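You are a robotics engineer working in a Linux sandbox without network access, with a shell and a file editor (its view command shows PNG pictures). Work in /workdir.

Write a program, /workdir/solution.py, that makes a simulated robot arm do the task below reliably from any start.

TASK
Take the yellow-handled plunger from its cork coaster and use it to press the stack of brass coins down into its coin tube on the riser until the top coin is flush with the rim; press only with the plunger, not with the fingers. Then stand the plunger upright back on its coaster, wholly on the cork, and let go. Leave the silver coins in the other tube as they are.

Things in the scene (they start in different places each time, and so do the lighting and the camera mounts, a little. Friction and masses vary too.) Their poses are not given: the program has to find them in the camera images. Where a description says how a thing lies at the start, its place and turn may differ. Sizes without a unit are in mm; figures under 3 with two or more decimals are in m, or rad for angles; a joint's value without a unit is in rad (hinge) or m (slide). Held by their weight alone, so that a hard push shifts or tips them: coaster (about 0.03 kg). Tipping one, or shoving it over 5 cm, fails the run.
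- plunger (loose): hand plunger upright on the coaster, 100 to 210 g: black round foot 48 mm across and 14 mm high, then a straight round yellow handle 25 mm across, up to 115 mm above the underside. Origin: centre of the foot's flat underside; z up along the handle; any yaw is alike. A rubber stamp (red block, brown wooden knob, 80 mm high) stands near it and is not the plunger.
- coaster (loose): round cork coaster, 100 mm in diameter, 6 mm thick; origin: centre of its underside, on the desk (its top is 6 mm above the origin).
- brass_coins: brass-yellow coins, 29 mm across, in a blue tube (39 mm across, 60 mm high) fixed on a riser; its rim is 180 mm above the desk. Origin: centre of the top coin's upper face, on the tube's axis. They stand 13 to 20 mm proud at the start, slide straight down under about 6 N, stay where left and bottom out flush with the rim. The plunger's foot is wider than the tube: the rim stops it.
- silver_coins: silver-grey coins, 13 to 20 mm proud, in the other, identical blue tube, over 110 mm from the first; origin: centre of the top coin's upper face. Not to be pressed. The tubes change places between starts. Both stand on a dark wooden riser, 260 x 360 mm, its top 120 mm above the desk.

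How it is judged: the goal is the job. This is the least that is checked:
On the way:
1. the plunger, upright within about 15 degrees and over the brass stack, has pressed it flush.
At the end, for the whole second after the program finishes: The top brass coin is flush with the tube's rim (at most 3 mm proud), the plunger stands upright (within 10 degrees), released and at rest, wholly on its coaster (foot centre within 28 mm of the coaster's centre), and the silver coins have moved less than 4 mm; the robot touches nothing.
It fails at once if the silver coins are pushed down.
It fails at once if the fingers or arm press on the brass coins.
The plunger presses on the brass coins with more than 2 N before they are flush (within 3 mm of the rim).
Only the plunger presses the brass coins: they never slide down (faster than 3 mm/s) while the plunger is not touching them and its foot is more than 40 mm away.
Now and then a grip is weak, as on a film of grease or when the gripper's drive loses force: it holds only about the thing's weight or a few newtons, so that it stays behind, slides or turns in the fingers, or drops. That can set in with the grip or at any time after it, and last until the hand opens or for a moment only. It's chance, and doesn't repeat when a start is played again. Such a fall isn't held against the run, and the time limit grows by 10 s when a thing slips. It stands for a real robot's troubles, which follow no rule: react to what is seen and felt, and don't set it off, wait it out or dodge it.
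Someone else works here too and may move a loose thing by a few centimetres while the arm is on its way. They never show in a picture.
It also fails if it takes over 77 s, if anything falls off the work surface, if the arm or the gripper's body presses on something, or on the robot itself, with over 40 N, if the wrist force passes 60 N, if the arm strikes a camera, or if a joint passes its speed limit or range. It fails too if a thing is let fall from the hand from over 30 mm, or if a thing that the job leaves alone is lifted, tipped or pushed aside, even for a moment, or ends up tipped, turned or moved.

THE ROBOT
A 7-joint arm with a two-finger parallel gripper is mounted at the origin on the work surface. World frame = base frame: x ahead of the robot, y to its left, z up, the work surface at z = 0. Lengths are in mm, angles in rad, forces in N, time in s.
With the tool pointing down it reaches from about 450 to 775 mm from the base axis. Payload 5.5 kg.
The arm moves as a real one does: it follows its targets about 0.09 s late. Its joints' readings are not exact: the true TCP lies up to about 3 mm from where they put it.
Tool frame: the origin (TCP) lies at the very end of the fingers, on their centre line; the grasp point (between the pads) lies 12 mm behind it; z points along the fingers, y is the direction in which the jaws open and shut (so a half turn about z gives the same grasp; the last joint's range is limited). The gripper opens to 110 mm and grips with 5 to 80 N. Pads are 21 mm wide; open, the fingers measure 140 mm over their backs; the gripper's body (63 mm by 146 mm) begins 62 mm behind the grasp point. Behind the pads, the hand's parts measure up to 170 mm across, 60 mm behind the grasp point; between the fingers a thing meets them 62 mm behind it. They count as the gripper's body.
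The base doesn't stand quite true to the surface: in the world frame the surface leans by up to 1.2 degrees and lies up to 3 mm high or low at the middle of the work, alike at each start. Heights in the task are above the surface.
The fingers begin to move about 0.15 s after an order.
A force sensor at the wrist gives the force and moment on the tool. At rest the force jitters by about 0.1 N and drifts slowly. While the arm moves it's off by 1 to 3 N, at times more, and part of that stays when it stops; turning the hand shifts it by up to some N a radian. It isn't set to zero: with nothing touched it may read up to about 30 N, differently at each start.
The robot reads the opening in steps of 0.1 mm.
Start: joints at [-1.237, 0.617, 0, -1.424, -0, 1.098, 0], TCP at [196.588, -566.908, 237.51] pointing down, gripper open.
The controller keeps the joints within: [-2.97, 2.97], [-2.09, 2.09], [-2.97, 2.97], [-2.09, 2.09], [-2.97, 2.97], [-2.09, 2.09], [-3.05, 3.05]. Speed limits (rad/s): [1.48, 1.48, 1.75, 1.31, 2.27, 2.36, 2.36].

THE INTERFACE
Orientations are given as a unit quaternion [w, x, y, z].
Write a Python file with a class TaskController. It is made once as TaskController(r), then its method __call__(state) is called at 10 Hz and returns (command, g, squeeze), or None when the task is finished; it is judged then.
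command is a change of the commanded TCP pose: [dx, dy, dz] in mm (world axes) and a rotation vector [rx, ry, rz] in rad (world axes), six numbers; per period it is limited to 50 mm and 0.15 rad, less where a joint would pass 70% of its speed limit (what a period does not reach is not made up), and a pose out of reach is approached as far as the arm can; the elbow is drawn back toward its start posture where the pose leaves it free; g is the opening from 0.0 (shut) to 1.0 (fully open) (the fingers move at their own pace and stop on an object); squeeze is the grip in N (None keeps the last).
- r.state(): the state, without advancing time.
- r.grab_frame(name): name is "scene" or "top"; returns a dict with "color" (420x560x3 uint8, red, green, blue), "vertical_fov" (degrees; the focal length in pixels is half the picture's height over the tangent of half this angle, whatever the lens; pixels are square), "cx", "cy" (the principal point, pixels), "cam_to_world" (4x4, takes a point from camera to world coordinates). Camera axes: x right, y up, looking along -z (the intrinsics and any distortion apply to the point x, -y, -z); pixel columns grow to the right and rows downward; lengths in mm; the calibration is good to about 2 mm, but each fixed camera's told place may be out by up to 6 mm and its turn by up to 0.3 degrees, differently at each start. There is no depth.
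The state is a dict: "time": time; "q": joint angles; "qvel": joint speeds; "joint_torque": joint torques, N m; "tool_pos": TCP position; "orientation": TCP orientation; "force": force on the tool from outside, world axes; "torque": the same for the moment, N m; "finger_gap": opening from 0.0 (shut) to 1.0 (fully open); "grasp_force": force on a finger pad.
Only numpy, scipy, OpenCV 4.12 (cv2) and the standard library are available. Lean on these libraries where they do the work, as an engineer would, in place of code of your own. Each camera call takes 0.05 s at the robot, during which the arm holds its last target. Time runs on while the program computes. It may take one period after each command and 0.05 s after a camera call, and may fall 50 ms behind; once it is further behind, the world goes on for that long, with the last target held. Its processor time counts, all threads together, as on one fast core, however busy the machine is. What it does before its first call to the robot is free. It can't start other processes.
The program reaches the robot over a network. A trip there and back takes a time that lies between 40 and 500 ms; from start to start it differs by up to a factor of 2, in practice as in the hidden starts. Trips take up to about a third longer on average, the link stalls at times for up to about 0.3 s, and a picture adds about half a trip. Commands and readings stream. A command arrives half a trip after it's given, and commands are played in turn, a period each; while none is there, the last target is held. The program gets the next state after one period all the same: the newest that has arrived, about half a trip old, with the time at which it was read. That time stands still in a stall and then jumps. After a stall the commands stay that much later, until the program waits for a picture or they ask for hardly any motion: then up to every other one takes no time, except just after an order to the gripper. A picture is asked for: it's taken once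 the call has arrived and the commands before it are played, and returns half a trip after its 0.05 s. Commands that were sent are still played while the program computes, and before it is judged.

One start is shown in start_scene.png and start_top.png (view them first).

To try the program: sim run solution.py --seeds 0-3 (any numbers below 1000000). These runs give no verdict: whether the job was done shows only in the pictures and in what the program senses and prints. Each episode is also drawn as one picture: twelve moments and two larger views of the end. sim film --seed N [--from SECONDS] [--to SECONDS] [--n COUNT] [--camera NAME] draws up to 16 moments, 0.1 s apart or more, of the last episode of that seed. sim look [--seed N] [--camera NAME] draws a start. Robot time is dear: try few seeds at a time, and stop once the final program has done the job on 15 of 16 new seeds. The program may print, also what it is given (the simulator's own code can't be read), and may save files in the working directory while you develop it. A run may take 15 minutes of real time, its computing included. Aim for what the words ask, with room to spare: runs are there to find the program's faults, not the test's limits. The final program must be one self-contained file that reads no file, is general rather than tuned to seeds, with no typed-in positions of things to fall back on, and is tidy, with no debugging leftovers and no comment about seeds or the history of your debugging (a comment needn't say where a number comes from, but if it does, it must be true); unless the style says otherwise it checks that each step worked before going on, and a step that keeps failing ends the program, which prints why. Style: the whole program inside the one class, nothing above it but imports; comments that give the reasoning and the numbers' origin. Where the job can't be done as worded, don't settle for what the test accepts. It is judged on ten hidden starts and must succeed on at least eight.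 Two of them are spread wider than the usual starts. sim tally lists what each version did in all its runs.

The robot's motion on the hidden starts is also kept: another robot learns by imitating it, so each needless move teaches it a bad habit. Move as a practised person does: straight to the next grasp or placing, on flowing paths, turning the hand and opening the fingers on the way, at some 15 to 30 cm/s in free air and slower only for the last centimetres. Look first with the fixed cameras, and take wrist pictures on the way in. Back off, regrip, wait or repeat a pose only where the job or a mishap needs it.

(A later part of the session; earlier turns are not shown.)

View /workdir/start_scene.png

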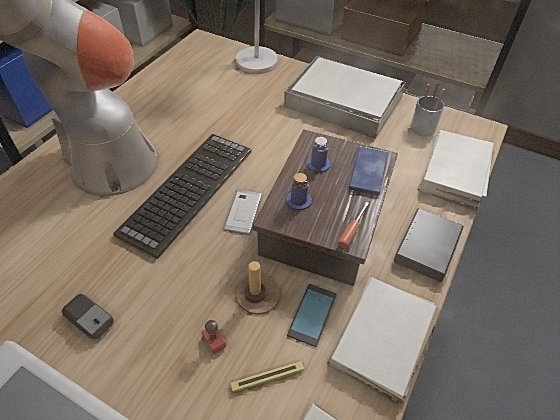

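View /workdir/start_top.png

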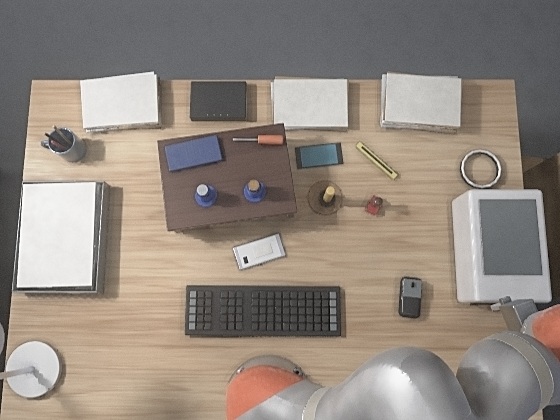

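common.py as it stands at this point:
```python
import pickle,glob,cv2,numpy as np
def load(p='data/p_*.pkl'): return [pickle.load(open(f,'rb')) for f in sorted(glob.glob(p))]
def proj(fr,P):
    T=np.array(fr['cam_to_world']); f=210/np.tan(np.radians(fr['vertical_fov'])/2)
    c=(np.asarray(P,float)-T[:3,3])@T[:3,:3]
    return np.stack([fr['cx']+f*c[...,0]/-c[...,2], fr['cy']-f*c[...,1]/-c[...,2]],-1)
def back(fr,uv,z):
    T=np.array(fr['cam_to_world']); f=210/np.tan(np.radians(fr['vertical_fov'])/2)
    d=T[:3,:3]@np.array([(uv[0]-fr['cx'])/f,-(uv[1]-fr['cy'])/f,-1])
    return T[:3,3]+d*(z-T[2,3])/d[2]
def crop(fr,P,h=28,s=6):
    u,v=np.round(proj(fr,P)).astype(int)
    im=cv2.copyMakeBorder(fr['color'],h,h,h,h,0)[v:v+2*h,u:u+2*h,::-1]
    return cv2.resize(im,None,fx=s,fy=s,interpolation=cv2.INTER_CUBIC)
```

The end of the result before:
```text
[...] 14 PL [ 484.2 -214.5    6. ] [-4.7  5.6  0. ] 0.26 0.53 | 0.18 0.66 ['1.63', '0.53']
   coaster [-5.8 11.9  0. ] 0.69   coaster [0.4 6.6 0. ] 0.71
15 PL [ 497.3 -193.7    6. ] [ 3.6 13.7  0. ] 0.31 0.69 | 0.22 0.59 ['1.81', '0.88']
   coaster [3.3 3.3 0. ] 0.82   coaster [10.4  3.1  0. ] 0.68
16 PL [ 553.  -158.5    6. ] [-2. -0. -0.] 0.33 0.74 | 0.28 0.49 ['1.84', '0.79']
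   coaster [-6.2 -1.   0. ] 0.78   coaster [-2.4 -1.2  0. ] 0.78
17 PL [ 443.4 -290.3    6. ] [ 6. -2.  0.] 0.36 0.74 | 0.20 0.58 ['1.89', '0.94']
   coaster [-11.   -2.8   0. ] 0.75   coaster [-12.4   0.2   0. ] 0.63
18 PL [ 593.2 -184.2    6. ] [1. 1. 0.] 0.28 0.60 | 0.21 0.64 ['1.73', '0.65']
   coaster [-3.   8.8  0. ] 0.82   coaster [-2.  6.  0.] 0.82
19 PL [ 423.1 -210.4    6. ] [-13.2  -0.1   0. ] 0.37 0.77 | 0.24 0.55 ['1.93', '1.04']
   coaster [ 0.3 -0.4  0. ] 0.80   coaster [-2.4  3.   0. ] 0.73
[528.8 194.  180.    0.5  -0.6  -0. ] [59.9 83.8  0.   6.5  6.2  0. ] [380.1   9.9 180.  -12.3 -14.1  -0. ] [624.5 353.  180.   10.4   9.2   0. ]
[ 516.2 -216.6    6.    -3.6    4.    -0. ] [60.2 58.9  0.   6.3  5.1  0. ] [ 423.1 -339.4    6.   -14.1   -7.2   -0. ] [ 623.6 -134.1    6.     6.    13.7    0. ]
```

```bash
cd /workdir; cp perc.py exp.py; cat >> exp.py <<'E'
import pickle,time
from scipy.interpolate import BSpline
class TaskController:
    def __init__(s,r):
        s.r=r; s.log=[]; s.frames=[]; s.g=1.; s.sq=15; s.gen=s.run(); s.ph=''
    def __call__(s,st):
        s.st=st
        try: c=next(s.gen)
        except StopIteration:
            pickle.dump((s.log,s.frames,s.info),open('/workdir/data/e_%d.pkl'%time.time_ns(),'wb')); return None
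        s.pos=s.pos+c[:3]; s.log.append(dict(st,cmd=s.pos.copy(),ph=s.ph,g=s.g))
        return c,s.g,s.sq
    def look(s,names=('scene','top')):
        f=[s.r.grab_frame(n) for n in names]; s.st=s.r.state(); s.frames.append((s.ph,f,s.st)); return [View(x) for x in f]
    def move(s,pts,v=250,rot=np.zeros(3)):
        P=np.vstack([s.pos]+pts); k=min(2,len(P)-1)
        t=np.r_[[0]*k,np.linspace(0,1,len(P)-k+1),[1]*k]
        C=BSpline(t,P,k)(np.linspace(0,1,200)); L=np.r_[0,np.cumsum(np.linalg.norm(np.diff(C,axis=0),axis=1))]
        vv=np.minimum(v,np.sqrt(2*500*np.minimum(L,L[-1]-L)))
        T=np.r_[0,np.cumsum(np.diff(L)/((vv[1:]+vv[:-1])/2))]; n=int(np.ceil(T[-1]/.1))
        ss=np.interp(np.linspace(0,T[-1],n+1),T,L); Q=np.c_[[np.interp(ss,L,C[:,i]) for i in range(3)]].T
        for i in range(n): yield np.r_[Q[i+1]-Q[i],rot*(ss[i+1]-ss[i])/L[-1]]
    def wait(s,n):
        for _ in range(n): yield np.zeros(6)
    def touch(s,v,f,dmax):
        f0=s.st['force'][2]
        for _ in range(int(dmax/v*10)):
            if s.st['force'][2]-f0>f: break
            yield np.r_[0,0,-v/10,0,0,0]
    def run(s):
        s.pos=s.st['tool_pos'].copy()
        S,T=s.look(); c=[]
        for uv in S.peaks(S.yellow,3,25):
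            p=S.at_height(uv,70)-[0,0,64]
            if not 300<np.hypot(*p[:2])<900: continue
            a=S.fit_plunger(p,UP,16); p=S.at_height(S.project(p)+a[0],6); b=T.fit_plunger(p,UP,8); c.append((a[1]+b[1],p,T.at_height(T.project(p)+b[0],6)))
        _,ps,pt=max(c,key=lambda x:x[0]); P=(ps+pt)/2
        c=[]
        for uv in T.blobs(T.blue>.15,60,700):
            q=T.at_height(uv,125)+[0,0,55]
            if not 300<np.hypot(*q[:2])<900: continue
            b=T.fit_tube(q,6); a=S.fit_tube(q,8)
            qs=S.at_height(S.project(q-[0,0,50])+a[0],130)+[0,0,50]; qt=T.at_height(T.project(q-[0,0,50])+b[0],130)+[0,0,50]
            c.append((a[1]+b[1],qs,qt,T.sample(T.blue,T.project(qt+[0,0,16])[None,None])[0,0]))
        c.sort(key=lambda x:-x[0]); _,qs,qt,_=min(c[:2],key=lambda x:x[3]); B=(qs+qt)/2
        s.info=dict(ps=ps,pt=pt,qs=qs,qt=qt); print(s.info)
        R=Rotation.from_quat(s.st['orientation'],scalar_first=True)
        y=np.array([np.cos(.6),np.sin(.6),0]); Rt=Rotation.from_matrix(np.c_[np.cross(y,-UP),y,-UP])
        s.ph='approach'; s.g=.65
        yield from s.move([P+UP*200,P+UP*135],rot=(Rt*R.inv()).as_rotvec())
        yield from s.wait(1)
        S,T=s.look(); a=S.fit_plunger(ps,UP,25); d=S.at_height(S.project(ps)+a[0],6)-ps; print('moved',d,a[1:]); P=P+d
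        s.ph='down'; yield from s.move([P+UP*130,P+UP*73],120)
        yield from s.wait(1); s.look(('scene',))
        s.ph='close'; s.g=0; yield from s.wait(12); s.look(('scene',))
        s.ph='carry'; H=np.r_[B[:2],180+73+45]
        yield from s.move([np.r_[P[:2],330],np.r_[B[:2],330],H]); yield from s.wait(1)
        s.look()
        s.ph='press'; yield from s.move([H-UP*18],80); yield from s.touch(10,2.5,30); yield from s.touch(4,8,30); yield from s.wait(8); s.look(('scene',))
        s.ph='up'; yield from s.move([H],150); yield from s.wait(1); s.look()
        s.ph='back'; yield from s.move([np.r_[B[:2],330],np.r_[P[:2],330],P+UP*120]); yield from s.wait(1); s.look()
        s.ph='place'; yield from s.move([P+UP*82],100); yield from s.wait(5); yield from s.touch(4,3,20); yield from s.wait(8)
        s.ph='open'; s.g=.65; yield from s.wait(10); s.ph='leave'; yield from s.move([P+UP*170]); yield from s.wait(1); s.look()
E
sim run exp.py --seeds 0-1
```

```text
seed 0: ran (30.99 s, 0.1 s of it while the program computed)
  peaks (forces smoothed over 0.04 s; joint_speed as a share of its limit): {'wrist_N': 32.6, 'joint_speed': 0.39}
  printed:
    {'ps': array([ 445.29638   , -147.65233018,    6.        ]), 'pt': array([ 458.82980687, -154.44601938,    6.        ]), 'qs': array([596.43772686,   9.85273828, 180.        ]), 'qt': array([606.24191378,   5.23700507, 180.        ])}
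    moved [-2.94319709e-01  4.63988517e-01 -1.13686838e-13] (np.float32(0.95725906), np.float32(0.4306064), np.float32(0.5266527))
seed 1: ran (32.55 s, 0.11 s of it while the program computed)
  peaks (forces smoothed over 0.04 s; joint_speed as a share of its limit): {'wrist_N': 35.99, 'joint_speed': 0.29}
  printed:
    {'ps': array([ 503.49011611, -205.44739839,    6.        ]), 'pt': array([ 498.77249628, -197.4334379 ,    6.        ]), 'qs': array([440.8055562 , 272.00051282, 180.        ]), 'qt': array([430.42617878, 286.0543215 , 180.        ])}
    moved [-0.26040687  0.4231532   0.        ] (np.float32(1.1095006), np.float32(0.3896854), np.float32(0.71981525))
seed 0 drawn, picture: /workdir/pics/film_22_0.png
seed 1 drawn, picture: /workdir/pics/film_22_1.png
2 run
```

View /workdir/pics/film_22_0.png

```bash
cd /workdir; cat > v2.py <<'E'
from common import *
np.set_printoptions(precision=1,suppress=True,linewidth=200)
E=load('data/e_*.pkl'); rows=[]
for log,frames,info in E:
    a=[];b=[]
    for ph,f,st in frames[1:]:
        a.append(cv2.resize(crop(f[0],st['tool_pos']-[0,0,10],60,1),(300,300),interpolation=cv2.INTER_CUBIC))
        b.append(cv2.resize(crop(f[1],st['tool_pos']-[0,0,10],80,1),(300,300),interpolation=cv2.INTER_CUBIC) if len(f)>1 else a[-1]*0)
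    rows+=[np.hstack(a[:7]),np.hstack(b[:7])]
cv2.imwrite('m.png',np.vstack(rows))
for l in E[0][0]: print(l['ph'],'%.2f'%l['time'],l['cmd'],l['tool_pos'],l['force'],np.round(l['torque']*100),'%.1f %.1f'%(l['finger_gap']*110,l['grasp_force']))
E
python3 v2.py
```

View /workdir/m.png

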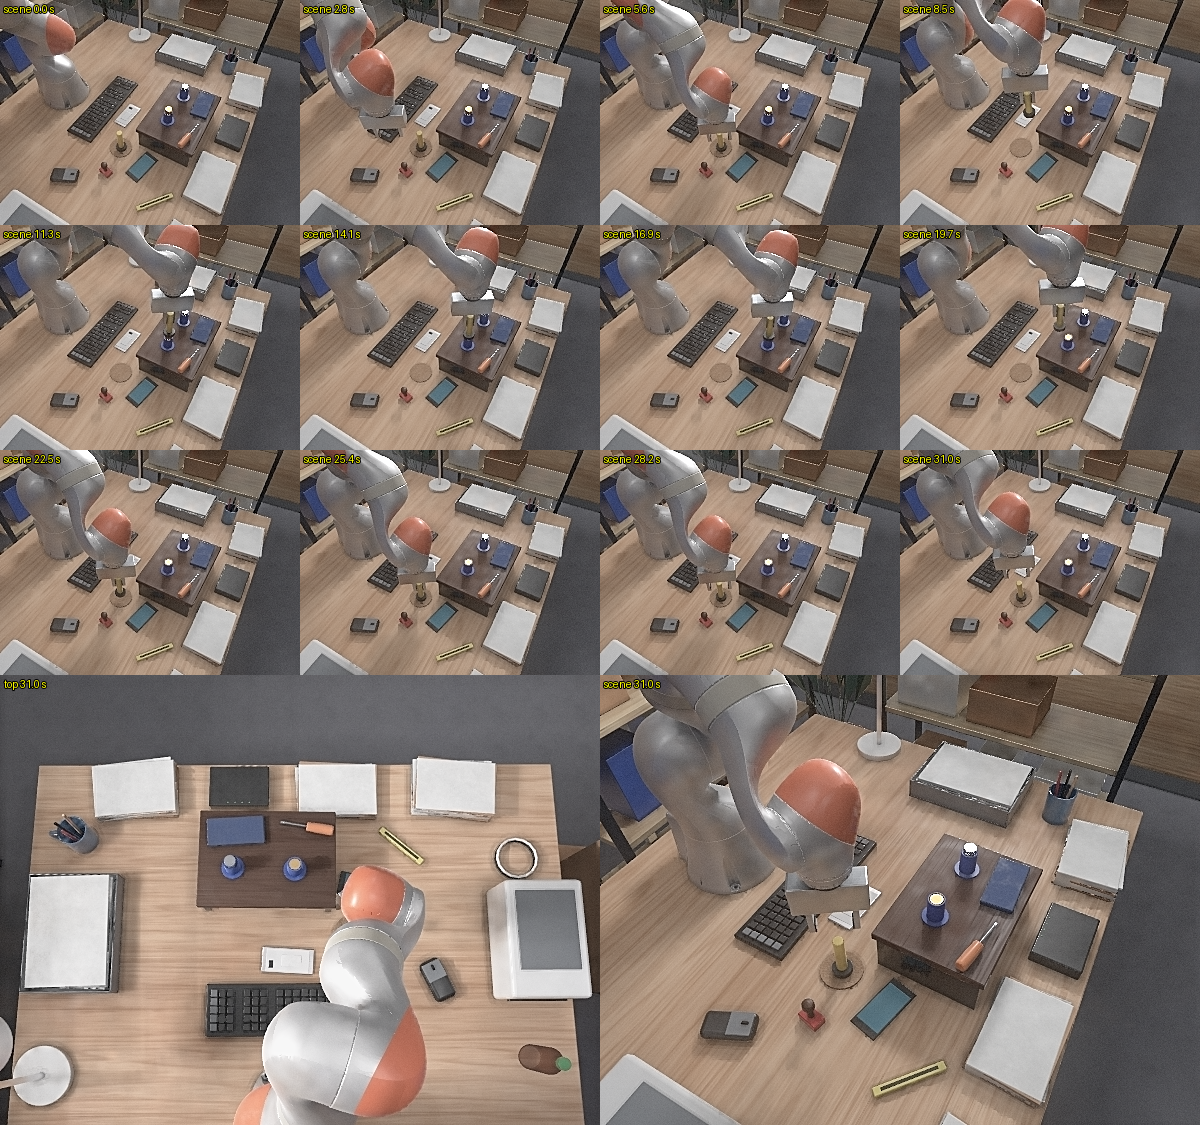

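```text
approach 0.00 [ 198.4 -564.   237.3] [ 196.6 -566.9  237.5] [  3.9   7.5 -12.5] [ 26. -25.  -7.] 110.0 0.0
approach 0.80 [ 201.6 -558.8  236.9] [ 196.6 -566.9  237.5] [  3.8   7.5 -12.4] [ 25. -25.  -8.] 110.0 0.0
approach 0.88 [ 207.8 -548.7  236.1] [ 196.6 -566.9  237.5] [  3.9   7.5 -12.5] [ 26. -26.  -7.] 110.0 0.0
approach 0.97 [ 216.5 -534.5  235. ] [ 196.9 -566.4  237.5] [  3.    6.7 -12.7] [ 22. -22.  -7.] 110.0 0.0
approach 1.07 [ 227.7 -516.3  233.4] [ 198.7 -563.4  237.2] [  3.3   7.4 -12.3] [ 23. -22.  -6.] 105.2 0.0
approach 1.19 [ 240.4 -495.7  231.6] [ 203.1 -556.2  236.7] [  3.5   6.5 -12.6] [ 22. -21.  -7.] 76.1 0.0
approach 1.30 [ 253.1 -475.   229.6] [ 210.6 -544.3  235.7] [  2.1   6.6 -12.7] [ 21. -24.  -7.] 72.0 0.0
approach 1.38 [ 265.8 -454.2  227.6] [ 216.4 -534.8  235. ] [  2.4   6.9 -13.4] [ 14. -17.  -8.] 71.5 0.0
approach 1.49 [ 278.5 -433.6  225.4] [ 228.6 -515.1  233.3] [  3.8   7.5 -12.1] [ 21. -23.  -6.] 71.5 0.0
approach 1.58 [ 291.2 -412.9  223.1] [ 240.1 -496.5  231.6] [  3.4   8.4 -11.9] [ 26. -24.  -5.] 71.5 0.0
approach 1.68 [ 303.9 -392.2  220.6] [ 252.9 -475.8  229.7] [  3.3   7.2 -12.9] [ 27. -26.  -5.] 71.5 0.0
approach 1.79 [ 316.6 -371.5  217.9] [ 266.  -454.3  227.6] [  1.9   7.3 -13. ] [ 23. -22.  -8.] 71.5 0.0
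approach 1.89 [ 329.3 -350.9  215. ] [ 278.3 -434.3  225.5] [  5.    7.4 -12.1] [ 26. -23.  -7.] 71.5 0.0
approach 1.99 [ 342.  -330.3  211.9] [ 291.  -413.7  223.1] [  3.9   8.  -12.2] [ 28. -25.  -7.] 71.5 0.0
approach 2.09 [ 354.6 -309.7  208.5] [ 303.7 -393.   220.7] [  3.7   7.7 -12.5] [ 28. -25.  -7.] 71.5 0.0
approach 2.19 [ 367.2 -289.2  204.8] [ 316.4 -372.3  218. ] [  2.7   7.7 -12.7] [ 26. -24.  -6.] 71.5 0.0
approach 2.27 [ 379.8 -268.7  200.7] [ 326.9 -355.1  215.6] [  4.8   8.2 -11.8] [ 27. -22.  -7.] 71.5 0.0
approach 2.40 [ 392.3 -248.3  196. ] [ 342.8 -329.4  211.7] [  3.7   7.1 -13.5] [ 29. -25.  -7.] 71.5 0.0
approach 2.49 [ 404.8 -228.   190.7] [ 354.4 -310.5  208.6] [  2.2   7.6 -13.1] [ 27. -25.  -6.] 71.5 0.0
approach 2.60 [ 417.1 -207.9  184.5] [ 367.4 -289.3  204.7] [  2.6   5.7 -12.5] [ 24. -22.  -6.] 71.5 0.0
approach 2.69 [ 429.2 -188.2  176.9] [ 378.5 -271.2  201.1] [  2.8   7.4 -12.6] [ 27. -23.  -6.] 71.5 0.0
approach 2.79 [ 439.5 -171.5  168.2] [ 391.1 -250.9  196.6] [  4.3   7.8 -13.6] [ 28. -24.  -6.] 71.5 0.0
approach 2.90 [ 446.7 -159.7  159.1] [ 404.5 -228.9  190.8] [  4.1   6.6 -11.6] [ 29. -24.  -5.] 71.5 0.0
approach 2.99 [ 450.8 -153.2  150.1] [ 415.8 -210.5  185.1] [  3.3   5.7 -11.7] [ 30. -24.  -7.] 71.5 0.0
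approach 3.10 [ 452.  -151.2  143.4] [ 428.7 -189.4  177. ] [  5.1   9.7 -11.5] [ 34. -28.  -6.] 71.5 0.0
approach 3.19 [ 452.1 -151.   141. ] [ 438.1 -174.   169.2] [  4.2   8.1 -11.8] [ 39. -31.  -7.] 71.5 0.0
approach 3.27 [ 452.1 -151.   141. ] [ 444.6 -163.4  161.7] [  5.1   9.  -11.8] [ 41. -31.  -6.] 71.5 0.0
down 3.40 [ 452.  -150.9  138.8] [ 450.3 -154.   150.7] [  3.8   8.3 -12.6] [ 39. -28.  -6.] 71.5 0.0
down 4.27 [ 451.9 -150.8  132.1] [ 452.1 -151.   141. ] [  3.5   7.5 -12.6] [ 30. -25.  -5.] 71.5 0.0
down 4.37 [ 451.8 -150.7  121.4] [ 452.1 -151.   141. ] [  3.5   7.5 -12.7] [ 29. -25.  -6.] 71.5 0.0
down 4.47 [ 451.8 -150.6  110. ] [ 452.1 -151.   140.2] [  3.6   7.8 -12.6] [ 30. -24.  -7.] 71.5 0.0
down 4.56 [ 451.8 -150.6   98.7] [ 452.1 -151.   137.7] [  4.1   8.2 -11.8] [ 30. -24.  -6.] 71.5 0.0
down 4.67 [ 451.8 -150.6   87.9] [ 452.  -150.8  130.8] [  3.7   6.6 -11.9] [ 29. -24.  -6.] 71.5 0.0
down 4.76 [ 451.8 -150.6   81.2] [ 451.9 -150.7  122.1] [  3.1   6.9 -11.5] [ 29. -25.  -5.] 71.5 0.0
down 4.86 [ 451.8 -150.6   79. ] [ 451.9 -150.7  111.3] [  4.1   6.8 -12.6] [ 30. -24.  -6.] 71.5 0.0
down 4.96 [ 451.8 -150.6   79. ] [ 451.8 -150.6  100.1] [  3.8   7.4 -12.2] [ 29. -25.  -6.] 71.5 0.0
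close 5.06 [ 451.8 -150.6   79. ] [ 451.7 -150.6   89.6] [  3.5   6.8 -14.2] [ 30. -23.  -7.] 71.5 0.0
close 5.53 [ 451.8 -150.6   79. ] [ 451.8 -150.6   79. ] [  3.7   7.4 -12.6] [ 30. -25.  -6.] 71.5 0.0
close 5.64 [ 451.8 -150.6   79. ] [ 451.8 -150.6   79. ] [  3.6   7.6 -12.6] [ 30. -24.  -6.] 71.5 0.0
close 5.72 [ 451.8 -150.6   79. ] [ 451.8 -150.6   79. ] [  3.6   7.5 -12.4] [ 30. -25.  -5.] 71.5 0.0
close 5.81 [ 451.8 -150.6   79. ] [ 451.7 -150.6   79. ] [  3.7   7.7 -12.5] [ 30. -24.  -7.] 71.5 0.0
close 5.92 [ 451.8 -150.6   79. ] [ 451.8 -150.6   79. ] [  3.7   7.6 -12.5] [ 31. -25.  -7.] 39.4 0.0
close 6.03 [ 451.8 -150.6   79. ] [ 451.7 -150.6   79. ] [  3.8   7.6 -13. ] [ 28. -26.  -5.] 24.6 14.9
close 6.14 [ 451.8 -150.6   79. ] [ 451.7 -150.6   79. ] [  3.7   7.6 -13. ] [ 28. -24.  -6.] 24.6 14.9
close 6.24 [ 451.8 -150.6   79. ] [ 451.8 -150.6   79. ] [  3.6   7.8 -13.1] [ 27. -25.  -5.] 24.6 14.9
close 6.34 [ 451.8 -150.6   79. ] [ 451.8 -150.6   79. ] [  3.7   7.6 -13.2] [ 28. -23.  -7.] 24.6 14.9
close 6.44 [ 451.8 -150.6   79. ] [ 451.8 -150.6   79. ] [  3.6   7.6 -13.1] [ 28. -25.  -7.] 24.6 14.9
close 6.54 [ 451.8 -150.6   79. ] [ 451.8 -150.6   79. ] [  3.7   7.6 -13.1] [ 28. -25.  -6.] 24.6 14.9
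carry 6.62 [ 451.8 -150.6   82.5] [ 451.7 -150.6   79. ] [  3.7   7.7 -13.1] [ 28. -24.  -6.] 24.6 14.9
carry 7.11 [ 451.8 -150.6   88.9] [ 451.8 -150.5   79. ] [  3.6   7.8 -12.9] [ 31. -27.  -5.] 24.6 14.9
carry 7.21 [ 451.9 -150.4  101.4] [ 451.8 -150.6   79. ] [  3.7   7.7 -12.9] [ 31. -27.  -7.] 24.6 14.9
carry 7.31 [ 452.3 -150.   118.6] [ 451.6 -150.6   80. ] [  3.7   7.6 -14.8] [ 31. -24.  -5.] 24.6 14.9
carry 7.40 [ 453.1 -149.2  140.9] [ 451.6 -150.5   83.6] [  3.4   7.8 -14.1] [ 29. -25.  -6.] 24.6 14.9
carry 7.51 [ 454.5 -147.7  165.6] [ 451.7 -150.5   92. ] [  3.1   7.7 -15.6] [ 27. -25.  -6.] 24.6 14.9
carry 7.61 [ 456.6 -145.5  190.3] [ 451.9 -150.3  105.4] [  3.3   7.4 -16. ] [ 30. -24.  -6.] 24.6 14.9
carry 7.70 [ 459.6 -142.4  214.8] [ 452.4 -149.9  122. ] [  3.2   8.1 -16.4] [ 29. -24.  -8.] 24.6 14.9
carry 7.80 [ 463.6 -138.1  239. ] [ 453.4 -148.9  144.3] [  3.9   8.4 -14.7] [ 29. -23.  -7.] 24.6 14.9
carry 7.89 [ 469.1 -132.2  262.6] [ 454.7 -147.7  165.6] [  4.1   8.4 -14.2] [ 27. -23.  -5.] 24.6 14.9
carry 8.01 [ 476.6 -124.3  284.9] [ 457.2 -145.1  193.5] [  2.8   6.2 -14.9] [ 27. -23.  -5.] 24.6 14.9
carry 8.07 [ 486.7 -113.6  304.9] [ 459.2 -143.   209.8] [  2.9   8.5 -14.6] [ 27. -21.  -6.] 24.6 14.9
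carry 8.20 [500.1 -99.5 320.3] [ 464.3 -137.7  239.9] [  1.8   7.9 -13.7] [ 26. -22.  -6.] 24.6 14.9
carry 8.31 [516.1 -82.6 328.7] [ 470.5 -131.1  265.3] [  3.1   6.2 -14.3] [ 26. -21.  -5.] 24.6 14.9
carry 8.39 [533.1 -64.6 329.9] [ 476.5 -124.8  282.9] [  2.7   6.  -12.7] [ 22. -16.  -6.] 24.6 14.9
carry 8.47 [550.2 -46.5 329. ] [ 484.2 -116.7  299. ] [  0.8   5.7 -12.1] [ 20. -15.  -6.] 24.6 14.9
carry 8.59 [567.2 -28.5 326.6] [ 498.5 -101.7  317.5] [  2.3   6.2 -13. ] [ 22. -15.  -6.] 24.6 14.9
carry 8.70 [582.2 -12.7 322.2] [514.6 -84.7 327. ] [  2.8   5.5 -11.4] [ 26. -20.  -6.] 24.6 14.9
carry 8.81 [593.2  -1.1 315.6] [532.7 -65.4 329.6] [  4.1   7.7 -14.5] [ 29. -24.  -6.] 24.6 14.9
carry 8.88 [599.4   5.5 307.4] [545.5 -51.9 329.3] [  3.1   7.5 -14.3] [ 30. -24.  -6.] 24.6 14.9
carry 9.00 [601.2   7.4 300.5] [565.2 -31.  326.8] [  3.9   6.9 -12.3] [ 34. -28.  -6.] 24.6 14.9
carry 9.10 [601.3   7.5 298. ] [580.2 -15.  322.5] [  3.8   8.2 -13.4] [ 40. -33.  -6.] 24.6 14.9
carry 9.21 [601.3   7.5 298. ] [592.2  -2.1 315.5] [  3.9   7.8 -14.8] [ 42. -34.  -7.] 24.6 14.9
press 9.31 [601.3   7.5 295.7] [598.6   4.8 307.8] [  4.6   8.3 -14.8] [ 40. -34.  -6.] 24.6 14.9
press 10.14 [601.3   7.5 289. ] [601.3   7.6 297.9] [  3.5   7.4 -14. ] [ 29. -25.  -6.] 24.6 14.9
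press 10.24 [601.3   7.5 282.3] [601.3   7.6 297.9] [  3.6   7.3 -14. ] [ 29. -25.  -5.] 24.6 14.9
press 10.33 [601.3   7.5 280. ] [601.3   7.5 297.5] [  3.8   7.4 -13.7] [ 30. -24.  -5.] 24.6 14.9
press 10.43 [601.3   7.5 279. ] [601.4   7.5 294.7] [  4.    7.7 -12.8] [ 29. -25.  -6.] 24.6 14.9
press 10.52 [601.3   7.5 278. ] [601.3   7.5 289.7] [  3.6   7.1 -13.9] [ 29. -23.  -7.] 24.6 14.9
press 10.64 [601.3   7.5 277. ] [601.3   7.5 282.4] [  3.8   6.4 -15.1] [ 29. -24.  -6.] 24.6 14.9
press 10.72 [601.3   7.5 276. ] [601.2   7.5 280.2] [  3.8   7.2 -14.3] [ 31. -23.  -6.] 24.6 14.9
press 10.84 [601.3   7.5 275. ] [601.3   7.6 278.8] [  3.5   7.3 -14.3] [ 30. -25.  -7.] 24.6 14.9
press 10.93 [601.3   7.5 274. ] [601.3   7.5 277.9] [  3.7   7.2 -14.3] [ 30. -24.  -7.] 24.6 14.9
press 11.03 [601.3   7.5 273. ] [601.3   7.5 276.9] [  3.7   7.2 -14.1] [ 29. -24.  -5.] 24.6 14.9
press 11.12 [601.3   7.5 272. ] [601.3   7.5 276. ] [  3.3   7.3 -14.2] [ 29. -24.  -7.] 24.6 14.9
press 11.23 [601.3   7.5 271. ] [601.3   7.6 274.9] [  3.4   7.8 -14.1] [ 29. -24.  -6.] 24.6 14.9
press 11.34 [601.3   7.5 270. ] [601.3   7.6 273.9] [  3.4   7.5 -14.3] [ 30. -24.  -6.] 24.6 14.9
press 11.43 [601.3   7.5 269. ] [601.3   7.6 273. ] [  3.6   7.4 -14.5] [ 29. -25.  -6.] 24.6 14.9
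press 11.54 [601.3   7.5 268. ] [601.3   7.5 271.9] [  3.6   7.3 -14.4] [ 30. -24.  -5.] 24.6 14.9
press 11.62 [601.3   7.5 267. ] [601.3   7.6 271.2] [  3.3   7.4 -13.3] [ 31. -25.  -7.] 24.6 14.9
press 11.72 [601.3   7.5 266.6] [601.4   7.6 270.4] [ 3.4  7.3 -9.2] [ 27. -15.  -6.] 24.6 14.9
press 11.83 [601.3   7.5 266.2] [601.4   7.5 269.2] [ 3.3  7.4 -9.4] [ 26. -15.  -6.] 24.6 14.9
press 11.93 [601.3   7.5 265.8] [601.4   7.5 268.2] [ 4.   7.2 -9.3] [ 25. -15.  -5.] 24.6 14.9
press 12.04 [601.3   7.5 265.4] [601.4   7.5 267.2] [ 3.4  7.3 -9.7] [ 26. -17.  -6.] 24.6 14.9
press 12.13 [601.3   7.5 265. ] [601.4   7.5 266.8] [ 3.5  7.4 -9.7] [ 24. -15.  -6.] 24.6 14.9
press 12.24 [601.3   7.5 264.6] [601.4   7.5 266.3] [ 3.5  7.6 -9.6] [ 24. -16.  -6.] 24.6 14.9
press 12.34 [601.3   7.5 264.2] [601.4   7.5 265.9] [ 3.4  7.6 -9.5] [ 23. -15.  -7.] 24.6 14.9
press 12.43 [601.3   7.5 263.8] [601.4   7.5 265.6] [ 3.3  7.7 -9.6] [ 23. -15.  -6.] 24.6 14.9
press 12.54 [601.3   7.5 263.4] [601.4   7.5 265.1] [ 3.5  7.6 -9.4] [ 22. -15.  -6.] 24.6 14.9
press 12.61 [601.3   7.5 263. ] [601.4   7.5 264.9] [ 3.4  7.6 -9.4] [ 22. -16.  -7.] 24.6 14.9
press 12.72 [601.3   7.5 262.6] [601.4   7.5 264.4] [ 3.4  7.4 -9.4] [ 21. -15.  -6.] 24.6 14.9
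press 12.83 [601.3   7.5 262.2] [601.4   7.5 264. ] [ 3.4  7.4 -9.3] [ 21. -15.  -6.] 24.6 14.9
press 12.93 [601.3   7.5 261.8] [601.4   7.5 263.6] [ 3.5  7.2 -9.5] [ 21. -16.  -6.] 24.6 14.9
press 13.03 [601.3   7.5 261.4] [601.4   7.5 263.2] [ 3.6  7.  -9.4] [ 20. -15.  -6.] 24.6 14.9
press 13.12 [601.3   7.5 261. ] [601.4   7.5 262.8] [ 3.5  7.3 -9.2] [ 20. -15.  -6.] 24.6 14.9
press 13.22 [601.3   7.5 260.6] [601.4   7.5 262.4] [ 3.4  7.2 -9.3] [ 18. -14.  -6.] 24.6 14.9
press 13.34 [601.3   7.5 260.2] [601.4   7.5 261.9] [ 3.4  7.2 -9.4] [ 17. -15.  -6.] 24.6 14.9
press 13.43 [601.3   7.5 259.8] [601.4   7.5 261.6] [ 3.1  7.4 -9.2] [ 18. -14.  -6.] 24.6 14.9
press 13.51 [601.3   7.5 259.4] [601.4   7.5 261.3] [ 3.2  7.4 -9.4] [ 18. -14.  -6.] 24.6 14.9
press 13.64 [601.3   7.5 259. ] [601.4   7.5 260.7] [ 3.2  7.1 -9.6] [ 17. -14.  -6.] 24.6 14.9
press 13.74 [601.3   7.5 258.6] [601.4   7.5 260.3] [ 3.3  7.1 -9.4] [ 17. -15.  -6.] 24.6 14.9
press 13.84 [601.3   7.5 258.2] [601.4   7.5 259.9] [ 3.3  7.  -9.4] [ 16. -14.  -6.] 24.6 14.9
press 13.90 [601.3   7.5 257.8] [601.4   7.5 259.7] [ 3.2  7.1 -9.3] [ 16. -13.  -6.] 24.6 14.9
press 14.03 [601.3   7.5 257.4] [601.4   7.5 259.2] [ 3.2  7.3 -9.3] [ 17. -15.  -6.] 24.6 14.9
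press 14.13 [601.3   7.5 257. ] [601.4   7.5 258.8] [ 3.3  7.3 -9.5] [ 15. -13.  -6.] 24.6 14.9
press 14.23 [601.3   7.5 256.6] [601.4   7.5 258.4] [ 3.2  7.1 -9.4] [ 15. -15.  -6.] 24.6 14.9
press 14.34 [601.3   7.5 256.2] [601.4   7.5 257.9] [ 3.3  7.1 -9.3] [ 15. -15.  -6.] 24.6 14.9
press 14.44 [601.3   7.5 255.8] [601.4   7.5 257.5] [ 3.4  7.1 -9.6] [ 13. -15.  -6.] 24.6 14.9
press 14.53 [601.3   7.5 255.4] [601.4   7.5 257.2] [ 3.6  7.1 -9.2] [ 13. -14.  -5.] 24.6 14.9
press 14.62 [601.3   7.5 255. ] [601.4   7.5 256.8] [ 3.3  6.8 -9.6] [ 13. -15.  -5.] 24.6 14.9
press 14.72 [601.3   7.5 254.6] [601.4   7.5 256.4] [ 3.4  6.8 -9.5] [ 12. -15.  -6.] 24.6 14.9
press 14.84 [601.3   7.5 254.2] [601.4   7.5 255.9] [ 3.3  7.  -9.6] [ 12. -15.  -6.] 24.6 14.9
press 14.94 [601.3   7.5 253.8] [601.4   7.5 255.5] [ 3.3  6.8 -9.5] [ 12. -14.  -7.] 24.6 14.9
press 15.03 [601.3   7.5 253.4] [601.4   7.5 255.2] [ 3.4  6.9 -9.4] [ 12. -16.  -5.] 24.6 14.9
press 15.12 [601.3   7.5 253. ] [601.4   7.5 254.8] [ 3.4  7.  -9.4] [ 11. -14.  -6.] 24.6 14.9
press 15.24 [601.3   7.5 252.6] [601.4   7.5 254.3] [ 3.6  7.  -9.5] [ 11. -15.  -6.] 24.6 14.9
press 15.34 [601.3   7.5 252.2] [601.4   7.5 253.9] [ 3.2  6.8 -9.6] [ 11. -15.  -6.] 24.6 14.9
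press 15.44 [601.3   7.5 251.8] [601.4   7.5 253.5] [ 3.4  6.8 -9.4] [ 10. -15.  -5.] 24.6 14.9
press 15.53 [601.3   7.5 251.4] [601.4   7.5 253.2] [ 3.2  6.7 -9.5] [  9. -14.  -7.] 24.6 14.9
press 15.62 [601.3   7.5 251. ] [601.4   7.5 252.8] [ 3.8  6.7 -9.3] [ 10. -14.  -5.] 24.6 14.9
press 15.73 [601.3   7.5 250.6] [601.4   7.5 252.4] [ 3.8  7.  -9.3] [  9. -16.  -6.] 24.6 14.9
press 15.83 [601.3   7.5 250.2] [601.4   7.5 252. ] [ 3.6  7.  -9.5] [  9. -15.  -5.] 24.6 14.9
press 15.93 [601.3   7.5 249.8] [601.4   7.5 251.6] [ 3.5  7.  -9.8] [  9. -15.  -6.] 24.6 14.9
press 16.02 [601.3   7.5 249.4] [601.4   7.5 251.2] [ 3.3  6.9 -9.5] [  8. -15.  -5.] 24.6 14.9
press 16.13 [601.3   7.5 249. ] [601.5   7.5 251. ] [ 4.2  7.4 -1.5] [ 14. -22.  -7.] 24.6 14.9
press 16.23 [601.3   7.5 249. ] [601.7   7.6 250.8] [5.3 8.2 1.3] [ 34. -46.  -6.] 24.6 15.0
press 16.32 [601.3   7.5 249. ] [601.9   7.6 250.7] [5.7 8.7 7.4] [ 45. -55.  -8.] 24.6 15.0
press 16.40 [601.3   7.5 249. ] [602.    7.6 250.5] [ 4.2  8.6 13.3] [ 43. -32.  -7.] 24.6 15.0
press 16.52 [601.3   7.5 249. ] [602.1   7.6 250.3] [ 3.   8.8 17.5] [ 41. -15.  -5.] 24.6 15.0
press 16.62 [601.3   7.5 249. ] [602.1   7.6 250.3] [ 3.3  8.6 17. ] [ 42. -14.  -5.] 24.6 15.0
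press 16.73 [601.3   7.5 249. ] [602.1   7.6 250.3] [ 3.3  8.7 16.8] [ 43. -12.  -6.] 24.6 15.0
press 16.83 [601.3   7.5 249. ] [602.1   7.6 250.3] [ 3.2  8.7 16.8] [ 43. -13.  -6.] 24.6 15.0
press 16.94 [601.3   7.5 249. ] [602.1   7.6 250.3] [ 3.1  8.7 16.9] [ 44. -14.  -6.] 24.6 15.0
up 17.04 [601.3   7.5 251. ] [602.1   7.6 250.2] [ 3.1  8.6 16.9] [ 44. -13.  -6.] 24.6 15.0
up 17.53 [601.3   7.5 257. ] [602.1   7.6 250.3] [ 3.3  8.3 16.7] [ 36. -13.  -6.] 24.6 15.0
up 17.63 [601.3   7.5 267. ] [602.1   7.6 250.2] [ 3.2  8.4 16.8] [ 36. -12.  -6.] 24.6 15.0
up 17.73 [601.3   7.5 280. ] [601.9   7.6 250.6] [ 5.6  8.4 -8. ] [ 42. -68.  -6.] 24.6 15.0
up 17.81 [601.3   7.5 290. ] [601.3   7.6 251.6] [  3.3   7.3 -15.6] [ 30. -24.  -6.] 24.6 15.0
up 17.93 [601.3   7.5 296. ] [601.2   7.5 258.6] [  3.6   8.4 -14.8] [ 30. -24.  -5.] 24.6 15.0
up 18.02 [601.3   7.5 298. ] [601.3   7.5 267.9] [  2.4   8.  -15.7] [ 29. -26.  -6.] 24.6 15.0
up 18.13 [601.3   7.5 298. ] [601.4   7.6 281.8] [  2.5   7.3 -14.1] [ 30. -26.  -6.] 24.6 15.0
back 18.23 [601.2   7.4 300.3] [601.4   7.5 290.3] [  3.1   6.4 -13.5] [ 30. -25.  -6.] 24.6 15.0
back 19.02 [599.7   5.8 306.8] [601.3   7.6 297.9] [  3.7   7.4 -14.1] [ 30. -25.  -6.] 24.6 15.0
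back 19.12 [594.1  -0.1 314.8] [601.3   7.5 297.9] [  3.7   7.3 -14. ] [ 29. -25.  -5.] 24.6 15.0
back 19.23 [584.  -10.8 321.4] [601.2   7.5 298.7] [  3.1   7.8 -14.3] [ 30. -25.  -6.] 24.6 15.0
back 19.30 [570.  -25.6 326. ] [600.9   7.2 300.7] [  3.2   8.  -15.5] [ 34. -26.  -6.] 24.6 15.0
back 19.39 [553.7 -42.8 328.7] [599.4   5.7 306.1] [  4.7   8.9 -15.5] [ 40. -33.  -5.] 24.6 15.0
back 19.52 [537.2 -60.3 329.8] [591.5  -2.7 316. ] [  4.3   7.8 -14. ] [ 37. -32.  -6.] 24.6 15.0
back 19.62 [520.7 -77.7 329.7] [583.  -12.  321.5] [  5.6  10.9 -14.4] [ 48. -39.  -6.] 24.6 15.0
back 19.73 [504.5 -94.8 324.8] [569.  -26.8 325.9] [  3.3   8.5 -13.5] [ 36. -31.  -6.] 24.6 15.0
back 19.82 [ 490.  -110.1  313.5] [554.3 -42.4 328.4] [  2.9   7.2 -14.4] [ 31. -25.  -6.] 24.6 15.0
back 19.93 [ 478.3 -122.5  296.6] [537.9 -59.9 329.6] [  2.8   7.1 -13.2] [ 31. -24.  -5.] 24.6 15.0
back 20.03 [ 469.5 -131.8  276.3] [520.1 -78.7 328.8] [  3.2   7.  -13.4] [ 30. -23.  -6.] 24.6 15.0
back 20.13 [ 463.2 -138.5  254.2] [504.3 -95.5 323.4] [  4.5   5.6 -12.7] [ 26. -23.  -6.] 24.6 15.0
back 20.19 [ 458.7 -143.3  231.1] [ 495.7 -104.6  317.4] [  2.4   6.6 -11. ] [ 24. -16.  -6.] 24.6 15.0
back 20.31 [ 455.6 -146.6  207.5] [ 481.1 -120.   299.7] [  3.    7.5 -13.5] [ 21. -15.  -6.] 24.6 15.0
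back 20.42 [ 453.5 -148.7  183.7] [ 471.  -130.6  278.5] [  3.1   7.2 -13.5] [ 24. -18.  -6.] 24.6 15.0
back 20.51 [ 452.4 -149.9  163. ] [ 464.8 -137.1  258.5] [  1.5   6.3 -14. ] [ 24. -19.  -6.] 24.6 15.0
back 20.61 [ 452.  -150.4  146.8] [ 459.9 -142.3  235.6] [  4.3   7.2 -14.7] [ 25. -19.  -5.] 24.6 15.0
back 20.73 [ 451.8 -150.5  135.3] [ 456.  -146.4  208.2] [  2.3   6.7 -16.3] [ 27. -20.  -6.] 24.6 15.0
back 20.82 [ 451.8 -150.6  129.1] [ 454.  -148.4  186.7] [  2.3   6.8 -15.8] [ 28. -22.  -6.] 24.6 15.0
back 20.93 [ 451.8 -150.6  126. ] [ 452.5 -149.7  164.3] [  2.3   6.3 -16.5] [ 30. -22.  -7.] 24.6 15.0
back 21.03 [ 451.8 -150.6  126. ] [ 451.9 -150.3  146.8] [  2.7   7.5 -15.5] [ 29. -24.  -6.] 24.6 15.0
place 21.12 [ 451.8 -150.6  123.7] [ 451.8 -150.5  137.2] [  4.6   7.8 -15.9] [ 29. -23.  -6.] 24.6 15.0
place 21.99 [ 451.8 -150.6  116.7] [ 451.7 -150.6  126. ] [  3.7   7.6 -14. ] [ 30. -24.  -6.] 24.6 15.0
place 22.12 [ 451.8 -150.6  107. ] [ 451.7 -150.6  126. ] [  3.7   7.6 -14.1] [ 29. -25.  -5.] 24.6 15.0
place 22.15 [ 451.8 -150.6   97.3] [ 451.7 -150.6  126. ] [  3.5   7.7 -14.1] [ 30. -25.  -6.] 24.6 15.0
place 22.15 [ 451.8 -150.6   90.3] [ 451.7 -150.6  126. ] [  3.5   7.7 -14.1] [ 30. -25.  -6.] 24.6 15.0
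place 22.41 [ 451.8 -150.6   88. ] [ 451.7 -150.6  118.1] [  3.3   7.6 -16.1] [ 28. -25.  -6.] 24.6 15.0
place 22.52 [ 451.8 -150.6   88. ] [ 451.8 -150.6  115.7] [  3.7   8.2 -11. ] [ 29. -26.  -6.] 24.6 15.0
place 22.62 [ 451.8 -150.6   88. ] [ 451.8 -150.6  108. ] [  2.    7.1 -13. ] [ 30. -24.  -6.] 24.6 15.0
place 22.71 [ 451.8 -150.6   88. ] [ 451.8 -150.6   99.4] [  4.    7.6 -14.5] [ 29. -25.  -6.] 24.6 15.0
place 22.81 [ 451.8 -150.6   88. ] [ 451.7 -150.5   92. ] [  3.3   7.7 -16. ] [ 31. -24.  -6.] 24.6 15.0
place 22.91 [ 451.8 -150.6   88. ] [ 451.6 -150.5   88.6] [  3.4   7.8 -14.5] [ 29. -25.  -5.] 24.6 15.0
place 23.00 [ 451.8 -150.6   87.6] [ 451.7 -150.5   88. ] [  3.5   7.4 -14.1] [ 30. -25.  -6.] 24.6 15.0
place 23.10 [ 451.8 -150.6   87.2] [ 451.7 -150.6   88. ] [  3.6   7.4 -14. ] [ 29. -25.  -5.] 24.6 15.0
place 23.20 [ 451.8 -150.6   86.8] [ 451.7 -150.6   88. ] [  3.5   7.4 -13.9] [ 29. -24.  -6.] 24.6 15.0
place 23.32 [ 451.8 -150.6   86.4] [ 451.7 -150.6   87.9] [  3.6   7.4 -13.9] [ 28. -25.  -5.] 24.6 15.0
place 23.40 [ 451.8 -150.6   86. ] [ 451.7 -150.6   87.7] [  3.6   7.4 -13.9] [ 28. -24.  -6.] 24.6 15.0
place 23.51 [ 451.8 -150.6   85.6] [ 451.7 -150.6   87.2] [  3.5   7.8 -14. ] [ 30. -25.  -7.] 24.6 15.0
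place 23.61 [ 451.8 -150.6   85.2] [ 451.7 -150.6   86.8] [  3.8   7.4 -14.2] [ 29. -25.  -5.] 24.6 15.0
place 23.71 [ 451.8 -150.6   84.8] [ 451.7 -150.6   86.4] [  3.3   7.3 -13.9] [ 28. -24.  -6.] 24.6 15.0
place 23.80 [ 451.8 -150.6   84.4] [ 451.7 -150.6   86.1] [  3.8   7.5 -14.1] [ 29. -24.  -6.] 24.6 15.0
place 23.90 [ 451.8 -150.6   84. ] [ 451.7 -150.6   85.7] [  3.7   7.5 -14.1] [ 29. -25.  -6.] 24.6 15.0
place 23.99 [ 451.8 -150.6   83.6] [ 451.7 -150.6   85.3] [  3.5   7.5 -14.2] [ 29. -24.  -7.] 24.6 15.0
place 24.06 [ 451.8 -150.6   83.2] [ 451.7 -150.6   85. ] [  3.5   7.5 -14.5] [ 29. -25.  -5.] 24.6 15.0
place 24.06 [ 451.8 -150.6   82.8] [ 451.7 -150.6   85. ] [  3.5   7.5 -14.5] [ 29. -25.  -5.] 24.6 15.0
place 24.31 [ 451.8 -150.6   82.4] [ 451.7 -150.5   84.1] [  3.7   7.3 -14.2] [ 29. -25.  -6.] 24.6 15.0
place 24.42 [ 451.8 -150.6   82. ] [ 451.7 -150.6   84. ] [  3.7   7.4 -14. ] [ 28. -23.  -5.] 24.6 15.0
place 24.49 [ 451.8 -150.6   81.6] [ 451.7 -150.6   83.9] [  3.7   7.4 -14. ] [ 30. -24.  -6.] 24.6 15.0
place 24.62 [ 451.8 -150.6   81.2] [ 451.7 -150.6   83.4] [  3.8   7.7 -14. ] [ 30. -26.  -7.] 24.6 15.0
place 24.72 [ 451.8 -150.6   80.8] [ 451.7 -150.6   83. ] [  3.2   7.5 -14.1] [ 30. -24.  -6.] 24.6 15.0
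place 24.80 [ 451.8 -150.6   80.4] [ 451.7 -150.6   82.7] [  3.3   7.8 -14. ] [ 30. -23.  -7.] 24.6 15.0
place 24.91 [ 451.8 -150.6   80. ] [ 451.7 -150.6   82.2] [  3.3   7.7 -14.1] [ 29. -25.  -7.] 24.6 15.0
place 25.02 [ 451.8 -150.6   79.6] [ 451.7 -150.6   81.8] [  3.5   7.4 -14. ] [ 29. -25.  -7.] 24.6 15.0
place 25.09 [ 451.8 -150.6   79.2] [ 451.7 -150.6   81.5] [  3.6   7.7 -14.3] [ 29. -24.  -6.] 24.6 15.0
place 25.20 [ 451.8 -150.6   78.8] [ 451.7 -150.6   81.1] [  3.7   7.5 -14. ] [ 30. -25.  -5.] 24.6 15.0
place 25.30 [ 451.8 -150.6   78.4] [ 451.7 -150.6   80.7] [  3.6   7.4 -14.1] [ 30. -24.  -6.] 24.6 15.0
place 25.40 [ 451.8 -150.6   78. ] [ 451.7 -150.6   80.3] [  3.6   7.5 -14. ] [ 29. -26.  -5.] 24.6 15.0
place 25.52 [ 451.8 -150.6   77.6] [ 451.7 -150.6   79.8] [  3.7   7.4 -14.2] [ 30. -24.  -5.] 24.6 15.0
place 25.60 [ 451.8 -150.6   77.2] [ 451.7 -150.6   79.5] [  3.7   7.2 -14.1] [ 29. -25.  -5.] 24.6 15.0
place 25.71 [ 451.8 -150.6   76.8] [ 451.7 -150.6   79. ] [  3.3   7.5 -13.9] [ 30. -24.  -7.] 24.6 15.0
place 25.79 [ 451.8 -150.6   76.4] [ 451.7 -150.6   78.7] [  3.5   7.5 -13.9] [ 29. -25.  -6.] 24.6 15.0
place 25.91 [ 451.8 -150.6   76.4] [ 451.7 -150.6   78.2] [ 2.8  8.5 -8.6] [ 45. -13.  -6.] 24.6 15.0
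place 26.01 [ 451.8 -150.6   76.4] [ 451.8 -150.6   78.1] [0.1 9.1 8. ] [55. 48. -7.] 24.6 15.0
place 26.09 [ 451.8 -150.6   76.4] [ 452.  -150.6   78. ] [-1.1  9.4 15.2] [62. 74. -7.] 24.6 15.0
place 26.21 [ 451.8 -150.6   76.4] [ 452.  -150.6   77.6] [-0.2  8.5 13.2] [44. 64. -7.] 24.6 15.0
place 26.32 [ 451.8 -150.6   76.4] [ 452.  -150.7   77.1] [-1.5  8.6 13.7] [43. 71. -7.] 24.6 15.0
place 26.40 [ 451.8 -150.6   76.4] [ 452.  -150.7   77. ] [-1.6  8.6 19.8] [42. 84. -8.] 24.6 15.0
place 26.50 [ 451.8 -150.6   76.4] [ 452.1 -150.7   77. ] [-1.9  8.8 19.8] [43. 88. -7.] 24.6 15.0
place 26.62 [ 451.8 -150.6   76.4] [ 452.  -150.7   77. ] [-2.   8.5 19.5] [37. 89. -7.] 24.6 15.0
open 26.71 [ 451.8 -150.6   76.4] [ 452.  -150.8   77. ] [-2.1  8.1 19.5] [32. 93. -8.] 24.6 15.0
open 26.77 [ 451.8 -150.6   76.4] [ 452.  -150.8   77. ] [-2.1  8.2 19.5] [31. 92. -7.] 24.6 15.0
open 26.90 [ 451.8 -150.6   76.4] [ 452.1 -150.7   77. ] [-2.   8.6 19.6] [44. 87. -7.] 24.6 15.0
open 26.92 [ 451.8 -150.6   76.4] [ 452.1 -150.7   77. ] [-1.9  8.7 19.5] [44. 88. -6.] 24.6 15.0
open 26.92 [ 451.8 -150.6   76.4] [ 452.1 -150.7   77. ] [-1.9  8.7 19.5] [44. 88. -6.] 24.6 15.0
open 27.20 [ 451.8 -150.6   76.4] [ 451.8 -150.6   76.4] [  3.4   7.4 -12.4] [ 29. -24.  -6.] 60.9 0.0
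open 27.32 [ 451.8 -150.6   76.4] [ 451.8 -150.6   76.4] [  3.6   7.6 -12.5] [ 30. -26.  -5.] 70.6 0.0
open 27.42 [ 451.8 -150.6   76.4] [ 451.8 -150.6   76.4] [  3.6   7.5 -12.5] [ 31. -25.  -5.] 71.4 0.0
open 27.51 [ 451.8 -150.6   76.4] [ 451.8 -150.6   76.4] [  3.8   7.7 -12.4] [ 29. -25.  -6.] 71.4 0.0
open 27.60 [ 451.8 -150.6   76.4] [ 451.8 -150.6   76.4] [  3.6   7.5 -12.5] [ 30. -25.  -6.] 71.5 0.0
leave 27.72 [ 451.8 -150.6   78.9] [ 451.8 -150.6   76.4] [  3.6   7.6 -12.6] [ 30. -25.  -6.] 71.5 0.0
leave 27.81 [ 451.8 -150.6   86.2] [ 451.8 -150.6   76.4] [  3.7   7.6 -12.5] [ 29. -26.  -6.] 71.5 0.0
leave 27.92 [ 451.8 -150.6   98.5] [ 451.8 -150.6   76.4] [  3.6   7.4 -12.5] [ 31. -24.  -8.] 71.5 0.0
leave 28.01 [ 451.8 -150.6  115.7] [ 451.7 -150.6   76.8] [  3.7   7.6 -13.1] [ 31. -24.  -6.] 71.5 0.0
leave 28.09 [ 451.8 -150.6  136.7] [ 451.7 -150.5   79. ] [  4.1   7.6 -14.1] [ 30. -24.  -6.] 71.5 0.0
leave 28.20 [ 451.8 -150.6  153.9] [ 451.7 -150.5   86.1] [  2.9   7.7 -14.4] [ 30. -25.  -6.] 71.5 0.0
leave 28.30 [ 451.8 -150.6  166.2] [ 451.7 -150.5   97.6] [  2.8   8.3 -13.8] [ 31. -25.  -6.] 71.5 0.0
leave 28.42 [ 451.8 -150.6  173.5] [ 451.8 -150.6  117.2] [  1.9   7.  -12.4] [ 30. -25.  -7.] 71.5 0.0
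leave 28.42 [ 451.8 -150.6  176. ] [ 451.8 -150.6  117.2] [  1.9   7.  -12.4] [ 30. -25.  -7.] 71.5 0.0
leave 28.42 [ 451.8 -150.6  176. ] [ 451.8 -150.6  117.2] [  1.9   7.  -12.4] [ 30. -25.  -7.] 71.5 0.0
```

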